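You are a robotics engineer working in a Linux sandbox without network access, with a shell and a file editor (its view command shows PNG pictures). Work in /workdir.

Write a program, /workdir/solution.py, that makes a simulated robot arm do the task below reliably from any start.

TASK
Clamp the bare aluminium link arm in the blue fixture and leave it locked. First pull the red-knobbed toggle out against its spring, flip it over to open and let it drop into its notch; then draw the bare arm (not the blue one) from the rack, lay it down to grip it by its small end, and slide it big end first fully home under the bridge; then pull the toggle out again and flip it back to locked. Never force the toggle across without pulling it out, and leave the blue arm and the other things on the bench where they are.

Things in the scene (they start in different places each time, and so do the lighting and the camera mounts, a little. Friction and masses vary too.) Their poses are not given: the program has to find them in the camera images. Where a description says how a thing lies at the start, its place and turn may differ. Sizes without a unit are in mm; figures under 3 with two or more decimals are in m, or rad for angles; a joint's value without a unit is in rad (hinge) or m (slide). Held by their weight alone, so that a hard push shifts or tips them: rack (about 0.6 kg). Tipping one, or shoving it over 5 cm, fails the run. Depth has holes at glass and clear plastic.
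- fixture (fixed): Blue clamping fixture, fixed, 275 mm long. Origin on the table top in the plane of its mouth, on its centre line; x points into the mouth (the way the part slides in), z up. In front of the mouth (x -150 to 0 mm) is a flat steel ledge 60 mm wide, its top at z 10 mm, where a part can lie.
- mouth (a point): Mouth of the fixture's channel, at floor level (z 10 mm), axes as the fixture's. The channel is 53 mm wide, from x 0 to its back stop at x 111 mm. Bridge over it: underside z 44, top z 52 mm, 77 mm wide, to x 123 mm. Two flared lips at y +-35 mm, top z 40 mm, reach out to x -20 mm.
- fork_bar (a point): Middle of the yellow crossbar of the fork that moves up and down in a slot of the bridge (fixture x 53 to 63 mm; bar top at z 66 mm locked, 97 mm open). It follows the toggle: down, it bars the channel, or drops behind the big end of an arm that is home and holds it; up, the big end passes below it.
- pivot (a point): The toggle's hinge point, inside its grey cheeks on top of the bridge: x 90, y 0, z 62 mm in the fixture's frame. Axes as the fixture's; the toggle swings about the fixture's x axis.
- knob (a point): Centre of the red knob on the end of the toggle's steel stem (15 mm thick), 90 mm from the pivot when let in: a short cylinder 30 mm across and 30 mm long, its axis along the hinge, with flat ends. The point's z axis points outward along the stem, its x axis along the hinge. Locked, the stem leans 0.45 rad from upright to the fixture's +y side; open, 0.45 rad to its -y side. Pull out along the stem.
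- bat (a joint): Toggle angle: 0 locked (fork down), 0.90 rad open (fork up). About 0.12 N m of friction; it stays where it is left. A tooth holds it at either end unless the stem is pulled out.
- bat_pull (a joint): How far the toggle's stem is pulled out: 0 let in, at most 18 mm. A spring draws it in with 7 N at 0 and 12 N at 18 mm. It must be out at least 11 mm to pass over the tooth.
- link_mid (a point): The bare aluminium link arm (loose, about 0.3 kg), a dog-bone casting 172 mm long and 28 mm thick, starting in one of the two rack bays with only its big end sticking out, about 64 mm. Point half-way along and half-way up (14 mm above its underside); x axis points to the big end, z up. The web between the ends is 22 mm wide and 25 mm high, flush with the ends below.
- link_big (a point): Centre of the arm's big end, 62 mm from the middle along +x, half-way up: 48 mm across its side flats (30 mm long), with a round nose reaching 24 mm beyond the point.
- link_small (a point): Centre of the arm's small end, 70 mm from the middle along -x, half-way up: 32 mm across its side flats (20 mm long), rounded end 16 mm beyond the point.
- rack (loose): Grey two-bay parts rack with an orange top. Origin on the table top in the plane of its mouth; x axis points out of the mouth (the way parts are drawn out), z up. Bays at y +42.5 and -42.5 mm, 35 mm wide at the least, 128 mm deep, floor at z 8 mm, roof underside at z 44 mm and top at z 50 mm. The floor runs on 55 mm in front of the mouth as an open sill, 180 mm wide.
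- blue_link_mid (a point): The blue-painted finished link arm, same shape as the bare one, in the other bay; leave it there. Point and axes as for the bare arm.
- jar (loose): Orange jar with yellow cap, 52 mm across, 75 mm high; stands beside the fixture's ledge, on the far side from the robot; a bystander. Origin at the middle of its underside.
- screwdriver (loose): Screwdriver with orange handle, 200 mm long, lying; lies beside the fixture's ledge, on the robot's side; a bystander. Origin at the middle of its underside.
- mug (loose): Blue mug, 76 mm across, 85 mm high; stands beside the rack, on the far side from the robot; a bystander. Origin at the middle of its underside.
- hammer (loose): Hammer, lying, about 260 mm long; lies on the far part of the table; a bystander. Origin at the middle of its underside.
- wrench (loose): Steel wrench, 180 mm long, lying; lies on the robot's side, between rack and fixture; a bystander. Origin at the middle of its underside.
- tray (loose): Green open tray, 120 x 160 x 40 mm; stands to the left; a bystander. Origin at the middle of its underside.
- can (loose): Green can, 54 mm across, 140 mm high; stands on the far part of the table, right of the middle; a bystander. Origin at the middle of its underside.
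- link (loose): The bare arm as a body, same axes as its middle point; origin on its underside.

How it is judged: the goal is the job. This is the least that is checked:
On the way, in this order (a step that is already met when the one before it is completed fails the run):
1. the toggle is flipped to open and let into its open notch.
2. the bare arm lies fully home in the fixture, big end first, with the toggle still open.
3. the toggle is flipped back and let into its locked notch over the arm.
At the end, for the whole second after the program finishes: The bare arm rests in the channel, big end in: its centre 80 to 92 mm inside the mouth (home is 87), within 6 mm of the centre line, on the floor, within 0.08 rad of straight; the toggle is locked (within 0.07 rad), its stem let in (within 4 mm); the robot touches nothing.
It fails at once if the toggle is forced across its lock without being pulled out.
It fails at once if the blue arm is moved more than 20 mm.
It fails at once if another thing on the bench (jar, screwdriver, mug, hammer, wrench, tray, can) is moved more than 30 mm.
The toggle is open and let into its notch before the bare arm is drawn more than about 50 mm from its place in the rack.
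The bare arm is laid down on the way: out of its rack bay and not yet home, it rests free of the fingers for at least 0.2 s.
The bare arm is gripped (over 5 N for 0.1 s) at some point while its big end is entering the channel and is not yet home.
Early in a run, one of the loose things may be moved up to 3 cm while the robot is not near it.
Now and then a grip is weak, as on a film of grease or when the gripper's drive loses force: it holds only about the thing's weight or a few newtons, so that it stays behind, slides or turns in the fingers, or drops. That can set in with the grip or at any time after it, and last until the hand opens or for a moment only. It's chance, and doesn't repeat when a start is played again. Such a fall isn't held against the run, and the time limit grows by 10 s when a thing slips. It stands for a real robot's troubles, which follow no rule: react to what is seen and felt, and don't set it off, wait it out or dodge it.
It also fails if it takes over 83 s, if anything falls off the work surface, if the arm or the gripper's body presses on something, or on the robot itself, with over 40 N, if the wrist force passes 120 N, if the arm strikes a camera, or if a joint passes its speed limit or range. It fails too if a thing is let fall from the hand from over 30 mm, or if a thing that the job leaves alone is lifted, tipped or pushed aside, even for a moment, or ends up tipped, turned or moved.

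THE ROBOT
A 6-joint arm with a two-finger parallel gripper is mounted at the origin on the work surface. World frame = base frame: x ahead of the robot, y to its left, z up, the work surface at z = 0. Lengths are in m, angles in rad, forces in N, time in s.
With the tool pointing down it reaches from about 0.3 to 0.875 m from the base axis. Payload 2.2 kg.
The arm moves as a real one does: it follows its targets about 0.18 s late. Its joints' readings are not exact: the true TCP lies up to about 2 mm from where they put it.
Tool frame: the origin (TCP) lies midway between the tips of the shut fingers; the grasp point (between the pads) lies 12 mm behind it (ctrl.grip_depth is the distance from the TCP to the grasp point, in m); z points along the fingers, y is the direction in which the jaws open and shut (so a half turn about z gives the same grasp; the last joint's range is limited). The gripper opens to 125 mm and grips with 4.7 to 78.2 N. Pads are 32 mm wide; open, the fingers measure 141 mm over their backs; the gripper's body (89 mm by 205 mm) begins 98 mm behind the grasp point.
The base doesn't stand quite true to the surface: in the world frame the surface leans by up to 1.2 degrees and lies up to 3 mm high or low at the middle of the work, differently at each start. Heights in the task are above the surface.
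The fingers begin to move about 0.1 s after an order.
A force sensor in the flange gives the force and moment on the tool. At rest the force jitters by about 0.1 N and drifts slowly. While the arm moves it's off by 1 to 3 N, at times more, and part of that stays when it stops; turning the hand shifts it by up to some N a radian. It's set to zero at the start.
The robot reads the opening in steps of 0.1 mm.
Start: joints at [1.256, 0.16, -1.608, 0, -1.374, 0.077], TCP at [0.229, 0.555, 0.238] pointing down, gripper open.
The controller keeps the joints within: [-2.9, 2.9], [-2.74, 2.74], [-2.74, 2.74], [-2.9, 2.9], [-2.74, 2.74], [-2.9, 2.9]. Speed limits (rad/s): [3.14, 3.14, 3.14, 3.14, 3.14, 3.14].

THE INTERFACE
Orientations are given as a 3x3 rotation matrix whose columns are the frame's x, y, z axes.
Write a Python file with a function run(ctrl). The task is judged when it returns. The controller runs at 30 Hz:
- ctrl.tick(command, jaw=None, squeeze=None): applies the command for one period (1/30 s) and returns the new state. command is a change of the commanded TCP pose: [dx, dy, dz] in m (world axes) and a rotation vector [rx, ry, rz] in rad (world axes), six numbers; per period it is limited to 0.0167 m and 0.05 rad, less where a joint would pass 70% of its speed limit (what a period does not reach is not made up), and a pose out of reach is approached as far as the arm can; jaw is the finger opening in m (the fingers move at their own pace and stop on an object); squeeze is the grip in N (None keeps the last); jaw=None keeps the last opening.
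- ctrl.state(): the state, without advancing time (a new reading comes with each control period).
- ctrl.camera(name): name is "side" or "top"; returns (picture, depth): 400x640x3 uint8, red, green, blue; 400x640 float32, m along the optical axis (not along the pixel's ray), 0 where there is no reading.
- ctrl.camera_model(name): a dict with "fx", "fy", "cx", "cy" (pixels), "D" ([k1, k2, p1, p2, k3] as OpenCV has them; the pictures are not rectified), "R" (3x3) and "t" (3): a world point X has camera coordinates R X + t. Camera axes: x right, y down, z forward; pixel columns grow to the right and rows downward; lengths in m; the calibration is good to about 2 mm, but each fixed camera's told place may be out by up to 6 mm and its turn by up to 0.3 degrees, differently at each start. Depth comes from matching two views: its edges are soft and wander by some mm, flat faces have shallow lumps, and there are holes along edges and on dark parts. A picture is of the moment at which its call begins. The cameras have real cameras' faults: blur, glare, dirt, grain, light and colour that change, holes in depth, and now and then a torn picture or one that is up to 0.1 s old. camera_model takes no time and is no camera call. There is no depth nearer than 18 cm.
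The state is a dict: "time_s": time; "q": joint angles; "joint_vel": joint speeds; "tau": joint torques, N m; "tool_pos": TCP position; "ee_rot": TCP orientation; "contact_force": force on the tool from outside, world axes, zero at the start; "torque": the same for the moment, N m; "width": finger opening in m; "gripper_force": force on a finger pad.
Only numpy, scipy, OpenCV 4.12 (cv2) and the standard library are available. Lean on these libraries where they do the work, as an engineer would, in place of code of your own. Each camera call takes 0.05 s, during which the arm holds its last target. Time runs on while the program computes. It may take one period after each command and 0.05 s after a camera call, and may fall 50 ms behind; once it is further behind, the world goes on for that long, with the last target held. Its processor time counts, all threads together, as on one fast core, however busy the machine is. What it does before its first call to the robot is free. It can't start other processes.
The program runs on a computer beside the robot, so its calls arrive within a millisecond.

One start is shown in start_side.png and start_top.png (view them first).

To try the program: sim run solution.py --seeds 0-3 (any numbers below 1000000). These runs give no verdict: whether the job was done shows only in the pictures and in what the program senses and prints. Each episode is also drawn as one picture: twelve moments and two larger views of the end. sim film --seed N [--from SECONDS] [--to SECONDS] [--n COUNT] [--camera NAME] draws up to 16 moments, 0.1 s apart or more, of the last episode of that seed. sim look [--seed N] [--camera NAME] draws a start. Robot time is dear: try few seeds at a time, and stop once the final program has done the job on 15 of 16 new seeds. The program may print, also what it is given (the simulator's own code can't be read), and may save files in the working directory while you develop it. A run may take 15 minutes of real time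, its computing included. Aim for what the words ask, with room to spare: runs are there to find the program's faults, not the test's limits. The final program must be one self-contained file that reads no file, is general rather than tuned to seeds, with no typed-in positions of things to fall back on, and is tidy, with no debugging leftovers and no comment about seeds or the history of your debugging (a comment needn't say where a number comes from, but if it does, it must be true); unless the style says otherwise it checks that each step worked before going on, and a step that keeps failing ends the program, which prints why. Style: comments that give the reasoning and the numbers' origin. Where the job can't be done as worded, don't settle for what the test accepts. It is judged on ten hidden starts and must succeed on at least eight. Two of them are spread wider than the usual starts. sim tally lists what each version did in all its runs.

View /workdir/start_side.png

View /workdir/start_top.png

```bash
cd /workdir; ls -la; sim --help; sim run --help; sim look --help; sim film --help; nproc; python3 -c "import cv2,scipy,matplotlib;print(cv2.__version__)"
```

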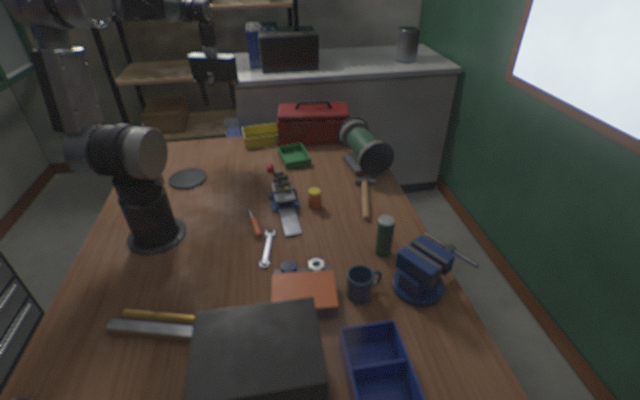

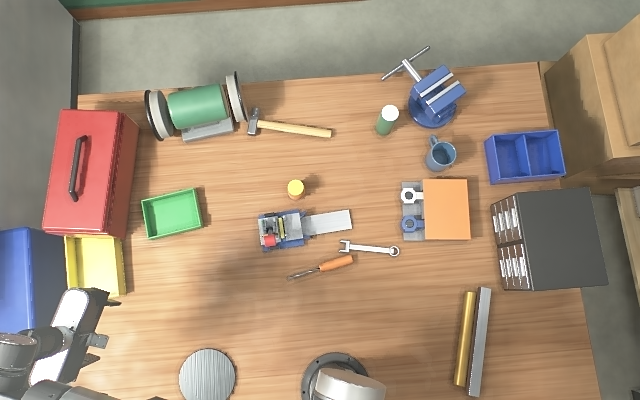

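```text
total 652
drwxr-xr-x  3 agent agent   4096 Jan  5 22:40 .
drwxr-xr-x 23 root  root    4096 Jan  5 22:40 ..
drwxr-xr-x  2 agent agent   4096 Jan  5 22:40 pics
-rw-r--r--  1 agent agent 364102 Jan  1  1970 start_side.png
-rw-r--r--  1 agent agent 289278 Jan  1  1970 start_top.png
usage: sim [-h] {run,look,film,tally} ...

positional arguments:
  {run,look,film,tally}

options:
  -h, --help            show this help message and exit
usage: sim run [-h] [--seeds SEEDS] [--film] program

positional arguments:
  program

options:
  -h, --help     show this help message and exit
  --seeds SEEDS
  --film
usage: sim look [-h] [--seed SEED] [--camera CAMERA]

options:
  -h, --help       show this help message and exit
  --seed SEED
  --camera CAMERA
usage: sim film [-h] [--seed SEED] [--from START] [--to STOP] [--n N]
                [--camera CAMERA]

options:
  -h, --help       show this help message and exit
  --seed SEED
  --from START
  --to STOP
  --n N
  --camera CAMERA
4
Traceback (most recent call last):
  File "<string>", line 1, in <module>
    import cv2,scipy,matplotlib;print(cv2.__version__)
    ^^^^^^^^^^^^^^^^^^^^^^^^^^^
ModuleNotFoundError: No module named 'matplotlib'
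```

```bash
cd /workdir; mkdir -p data; cat > cap.py <<'E'
import numpy as np, pickle, os, time
def run(ctrl):
    out={'state':ctrl.state()}
    for c in ('top','side'):
        out[c]=[ctrl.camera(c) for _ in range(6)]
        out[c+'_m']=ctrl.camera_model(c)
    n=len([f for f in os.listdir('/workdir/data') if f.startswith('cap')])
    k='%.5f'%out['top_m']['t'][0]
    pickle.dump(out,open('/workdir/data/cap_%s.pkl'%k,'wb'))
    print(k,out['state'],out['top_m'],out['side_m'],ctrl.grip_depth, [a for a in dir(ctrl) if a[0]!='_'])
E
time sim run cap.py --seeds 0-5; ls data pics; sim tally
```

```text
seed 0: ran (1.9 s)
  peaks (forces smoothed over 0.04 s; joint_speed as a share of its limit): {'wrist_N': 0.11, 'joint_speed': 0.0}
  printed:
    0.02302 {'time_s': 0.0, 'q': array([ 1.25575405,  0.16012804, -1.61807049,  0.00247073, -1.37346006,
            0.07669254]), 'joint_vel': array([ 0.00121399, -0.00016551, -0.00308264, -0.00037139, -0.00159746,
           -0.00043276]), 'tau': array([-5.37125931e-02, -4.44699575e+01,  3.00967110e+01, -1.86604363e+00,
           -1.32504510e-01,  8.08200451e-04]), 'tool_pos': array([0.2265731 , 0.55001333, 0.23286572]), 'ee_rot': array([[ 0.38222361,  0.92405396, -0.00542229],
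           [ 0.92401332, -0.38225855, -0.00881906],
           [-0.010222  , -0.00163941, -0.99994641]]), 'contact_force': array([0., 0., 0.]), 'torque': array([-3.31880242e-05, -4.66966104e-04,  2.82472653e-04]), 'gripper_force': 0.0, 'width': 0.125005} {'fx': 493.69, 'fy': 493.69, 'cx': 316.42, 'cy': 177.2, 'D': array([0., 0., 0., 0., 0.]), 'R': array([[-0.02102998, -0.99968962, -0.01335649],
           [-0.9750737 ,  0.02346001, -0.22063752],
           [ 0.22088239,  0.00838356, -0.97526442]]), 't': array([0.02301803, 0.59726546, 1.40141444])} {'fx': 366.35, 'fy': 366.46, 'cx': 321.98, 'cy': 193.03, 'D': array([-0.0326 ,  0.03686, -0.00016, -0.00024, -0.01284]), 'R': array([[ 0.99120832, -0.13219963,  0.00541549],
           [-0.06660293, -0.53390609, -0.84291656],
           [ 0.11432462,  0.83514522, -0.53801704]]), 't': array([-0.58356552,  0.137693  ,  1.2894212 ])} 0.0115 ['IKError', 'camera', 'camera_model', 'grip_depth', 'state', 'tick']
seed 1: ran (1.9 s)
  peaks (forces smoothed over 0.04 s; joint_speed as a share of its limit): {'wrist_N': 0.13, 'joint_speed': 0.0}
  printed:
    0.04841 {'time_s': 0.0, 'q': array([ 1.25593246,  0.16013042, -1.61813646,  0.00251915, -1.37352194,
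            0.07670261]), 'joint_vel': array([-2.14800325e-04,  9.11375983e-04, -2.23645131e-03,  6.49009459e-05,
            2.17781883e-03,  1.43815686e-03]), 'tau': array([-6.79230452e-01, -4.37025024e+01,  3.02763898e+01, -1.89276259e+00,
           -8.51215221e-02,  4.09511741e-03]), 'tool_pos': array([0.22643905, 0.55000384, 0.23282679]), 'ee_rot': array([[ 0.38207625,  0.9241144 , -0.00550621],
           [ 0.92407278, -0.38211225, -0.00892912],
           [-0.01035552, -0.00167654, -0.99994497]]), 'contact_force': array([0., 0., 0.]), 'torque': array([0.0054124 , 0.00360806, 0.00203945]), 'gripper_force': 0.0, 'width': 0.125005} {'fx': 493.69, 'fy': 493.69, 'cx': 316.42, 'cy': 177.2, 'D': array([0., 0., 0., 0., 0.]), 'R': array([[-3.53587422e-02, -9.99341825e-01, -8.10406825e-03],
           [-9.76852525e-01,  3.62726186e-02, -2.10816134e-01],
           [ 2.10971336e-01,  4.62286212e-04, -9.77492139e-01]]), 't': array([0.04841114, 0.59396237, 1.42889732])} {'fx': 366.35, 'fy': 366.46, 'cx': 321.98, 'cy': 193.03, 'D': array([-0.0326 ,  0.03686, -0.00016, -0.00024, -0.01284]), 'R': array([[ 0.98760258, -0.15182746, -0.0398694 ],
           [-0.11780673, -0.54901508, -0.82746844],
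           [ 0.10374353,  0.82190684, -0.56009501]]), 't': array([-0.5746022 ,  0.1687741 ,  1.29155684])} 0.0115 ['IKError', 'camera', 'camera_model', 'grip_depth', 'state', 'tick']
seed 2: ran (1.9 s)
  peaks (forces smoothed over 0.04 s; joint_speed as a share of its limit): {'wrist_N': 0.12, 'joint_speed': 0.0}
  printed:
    0.05744 {'time_s': 0.0, 'q': array([ 1.25572008,  0.16013138, -1.61805841,  0.00243667, -1.37344511,
            0.07670406]), 'joint_vel': array([-0.00077183, -0.0006085 ,  0.0006676 ,  0.00073347,  0.00056718,
           -0.0020744 ]), 'tau': array([ 9.66288991e-02, -4.46549009e+01,  3.00544413e+01, -1.84291708e+00,
           -1.43510130e-01, -4.37794466e-03]), 'tool_pos': array([0.22660802, 0.55001302, 0.23287209]), 'ee_rot': array([[ 0.38225959,  0.9240393 , -0.00538349],
           [ 0.92399873, -0.38229412, -0.00880672],
           [-0.01019583, -0.00160789, -0.99994673]]), 'contact_force': array([0., 0., 0.]), 'torque': array([-8.30865218e-05,  7.86303861e-04,  5.92946593e-04]), 'gripper_force': 0.0, 'width': 0.125005} {'fx': 493.69, 'fy': 493.69, 'cx': 316.42, 'cy': 177.2, 'D': array([0., 0., 0., 0., 0.]), 'R': array([[-0.07598389, -0.9970442 , -0.01137127],
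           [-0.97073283,  0.0765748 , -0.22762704],
           [ 0.22782497, -0.00625752, -0.97368199]]), 't': array([0.05744089, 0.59838045, 1.42156913])} {'fx': 366.35, 'fy': 366.46, 'cx': 321.98, 'cy': 193.03, 'D': array([-0.0326 ,  0.03686, -0.00016, -0.00024, -0.01284]), 'R': array([[ 0.98932597, -0.14513115,  0.01307923],
           [-0.07088918, -0.55776183, -0.82696824],
           [ 0.12731395,  0.81721398, -0.5620965 ]]), 't': array([-0.59371618,  0.13344237,  1.28873305])} 0.0115 ['IKError', 'camera', 'camera_model', 'grip_depth', 'state', 'tick']
seed 3: ran (1.9 s)
  peaks (forces smoothed over 0.04 s; joint_speed as a share of its limit): {'wrist_N': 0.13, 'joint_speed': 0.0}
  printed:
    -0.00896 {'time_s': 0.0, 'q': array([ 1.25553574,  0.16657246, -1.60788344,  0.00229567, -1.37370824,
            0.07669737]), 'joint_vel': array([-0.00056793,  0.00107409,  0.00074246,  0.00167048, -0.00073842,
           -0.00100417]), 'tau': array([ 7.80777011e-01, -4.04233924e+01,  3.38013525e+01, -1.73191710e+00,
           -2.74577533e-03, -4.82050457e-04]), 'tool_pos': array([0.22811017, 0.55409088, 0.23443556]), 'ee_rot': array([[ 0.3824068 ,  0.92398462, -0.00417768],
           [ 0.9239696 , -0.38242567, -0.00554905],
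           [-0.00672489, -0.00173805, -0.99997588]]), 'contact_force': array([0., 0., 0.]), 'torque': array([-0.00426088,  0.00066737,  0.00324818]), 'gripper_force': 0.0, 'width': 0.125005} {'fx': 493.69, 'fy': 493.69, 'cx': 316.42, 'cy': 177.2, 'D': array([0., 0., 0., 0., 0.]), 'R': array([[ 0.07652639, -0.99706039,  0.00378132],
           [-0.97265102, -0.07548599, -0.21966304],
           [ 0.21930275,  0.01313211, -0.97556848]]), 't': array([-0.00895794,  0.57672166,  1.42291276])} {'fx': 366.35, 'fy': 366.46, 'cx': 321.98, 'cy': 193.03, 'D': array([-0.0326 ,  0.03686, -0.00016, -0.00024, -0.01284]), 'R': array([[ 0.98949347, -0.14183956,  0.02800368],
           [-0.05422722, -0.543657  , -0.83755386],
           [ 0.13402267,  0.82723552, -0.54563662]]), 't': array([-0.5709646 ,  0.12929237,  1.25904062])} 0.0115 ['IKError', 'camera', 'camera_model', 'grip_depth', 'state', 'tick']
seed 4: ran (1.9 s)
  peaks (forces smoothed over 0.04 s; joint_speed as a share of its limit): {'wrist_N': 0.16, 'joint_speed': 0.0}
  printed:
    -0.01271 {'time_s': 0.0, 'q': array([ 1.25588878,  0.16012048, -1.60788889,  0.00253709, -1.373771  ,
            0.07669983]), 'joint_vel': array([ 0.00037702,  0.00021321, -0.00035939, -0.00086067, -0.00183599,
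            0.00049432]), 'tau': array([-4.81022263e-01, -4.36290699e+01,  3.40647028e+01, -1.90590653e+00,
            3.70859526e-02, -3.87419874e-03]), 'tool_pos': array([0.22802277, 0.55480451, 0.23827554]), 'ee_rot': array([[ 3.82133358e-01,  9.24104011e-01, -2.42360593e-03],
           [ 9.24107111e-01, -3.82133086e-01,  5.92704959e-04],
           [-3.78418982e-04, -2.46616381e-03, -9.99996887e-01]]), 'contact_force': array([0., 0., 0.]), 'torque': array([ 0.00075585, -0.00141369,  0.00661536]), 'gripper_force': 0.0, 'width': 0.125005} {'fx': 493.69, 'fy': 493.69, 'cx': 316.42, 'cy': 177.2, 'D': array([0., 0., 0., 0., 0.]), 'R': array([[ 0.06989624, -0.99753155,  0.00673213],
           [-0.97388899, -0.06969778, -0.21606124],
           [ 0.21599711,  0.00854552, -0.97635661]]), 't': array([-0.01271115,  0.59827887,  1.43190865])} {'fx': 366.35, 'fy': 366.46, 'cx': 321.98, 'cy': 193.03, 'D': array([-0.0326 ,  0.03686, -0.00016, -0.00024, -0.01284]), 'R': array([[ 0.99527959, -0.09643498, -0.01090107],
           [-0.06305554, -0.55718252, -0.82799253],
           [ 0.07377356,  0.82477144, -0.56063315]]), 't': array([-0.55787607,  0.13875271,  1.33936803])} 0.0115 ['IKError', 'camera', 'camera_model', 'grip_depth', 'state', 'tick']
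seed 5: ran (1.9 s)
  peaks (forces smoothed over 0.04 s; joint_speed as a share of its limit): {'wrist_N': 0.15, 'joint_speed': 0.0}
  printed:
    0.06319 {'time_s': 0.0, 'q': array([ 1.25577298,  0.16660614, -1.60788211,  0.00252902, -1.37369193,
            0.07669531]), 'joint_vel': array([ 1.30455426e-03,  2.12884867e-03, -6.53630075e-04, -1.91980939e-03,
           -4.46973239e-04, -1.24937924e-05]), 'tau': array([-7.21261118e-02, -4.06512486e+01,  3.37505155e+01, -1.88616539e+00,
           -2.33187305e-02,  1.08812557e-03]), 'tool_pos': array([0.22789329, 0.55417353, 0.23440219]), 'ee_rot': array([[ 0.38222783,  0.92405765, -0.00439886],
           [ 0.9240434 , -0.38224809, -0.00549428],
           [-0.00675849, -0.00196467, -0.99997523]]), 'contact_force': array([0., 0., 0.]), 'torque': array([-0.00636656, -0.00223919, -0.00054316]), 'gripper_force': 0.0, 'width': 0.125005} {'fx': 493.69, 'fy': 493.69, 'cx': 316.42, 'cy': 177.2, 'D': array([0., 0., 0., 0., 0.]), 'R': array([[-0.0845947 , -0.99621265, -0.02010191],
           [-0.97229065,  0.08694217, -0.21700679],
           [ 0.21793262,  0.00118728, -0.9759631 ]]), 't': array([0.06318606, 0.58469412, 1.41345169])} {'fx': 366.35, 'fy': 366.46, 'cx': 321.98, 'cy': 193.03, 'D': array([-0.0326 ,  0.03686, -0.00016, -0.00024, -0.01284]), 'R': array([[ 0.98741365, -0.15622247, -0.02467439],
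           [-0.103758  , -0.52210158, -0.84654842],
           [ 0.11936735,  0.83845363, -0.53173955]]), 't': array([-0.56507494,  0.17931374,  1.28808279])} 0.0115 ['IKError', 'camera', 'camera_model', 'grip_depth', 'state', 'tick']
6 run
data:
cap_-0.00896.pkl
cap_-0.01271.pkl
cap_0.02302.pkl
cap_0.04841.pkl
cap_0.05744.pkl
cap_0.06319.pkl

pics:
version 1, cap.py: 6 runs, on seeds 0-5; peak wrist force 0 N, highest fall 0 mm, largest shift of a thing to be left alone 0 mm
The program as it stands hasn't run.

real	0m19.435s
user	0m0.028s
sys	0m0.014s
```

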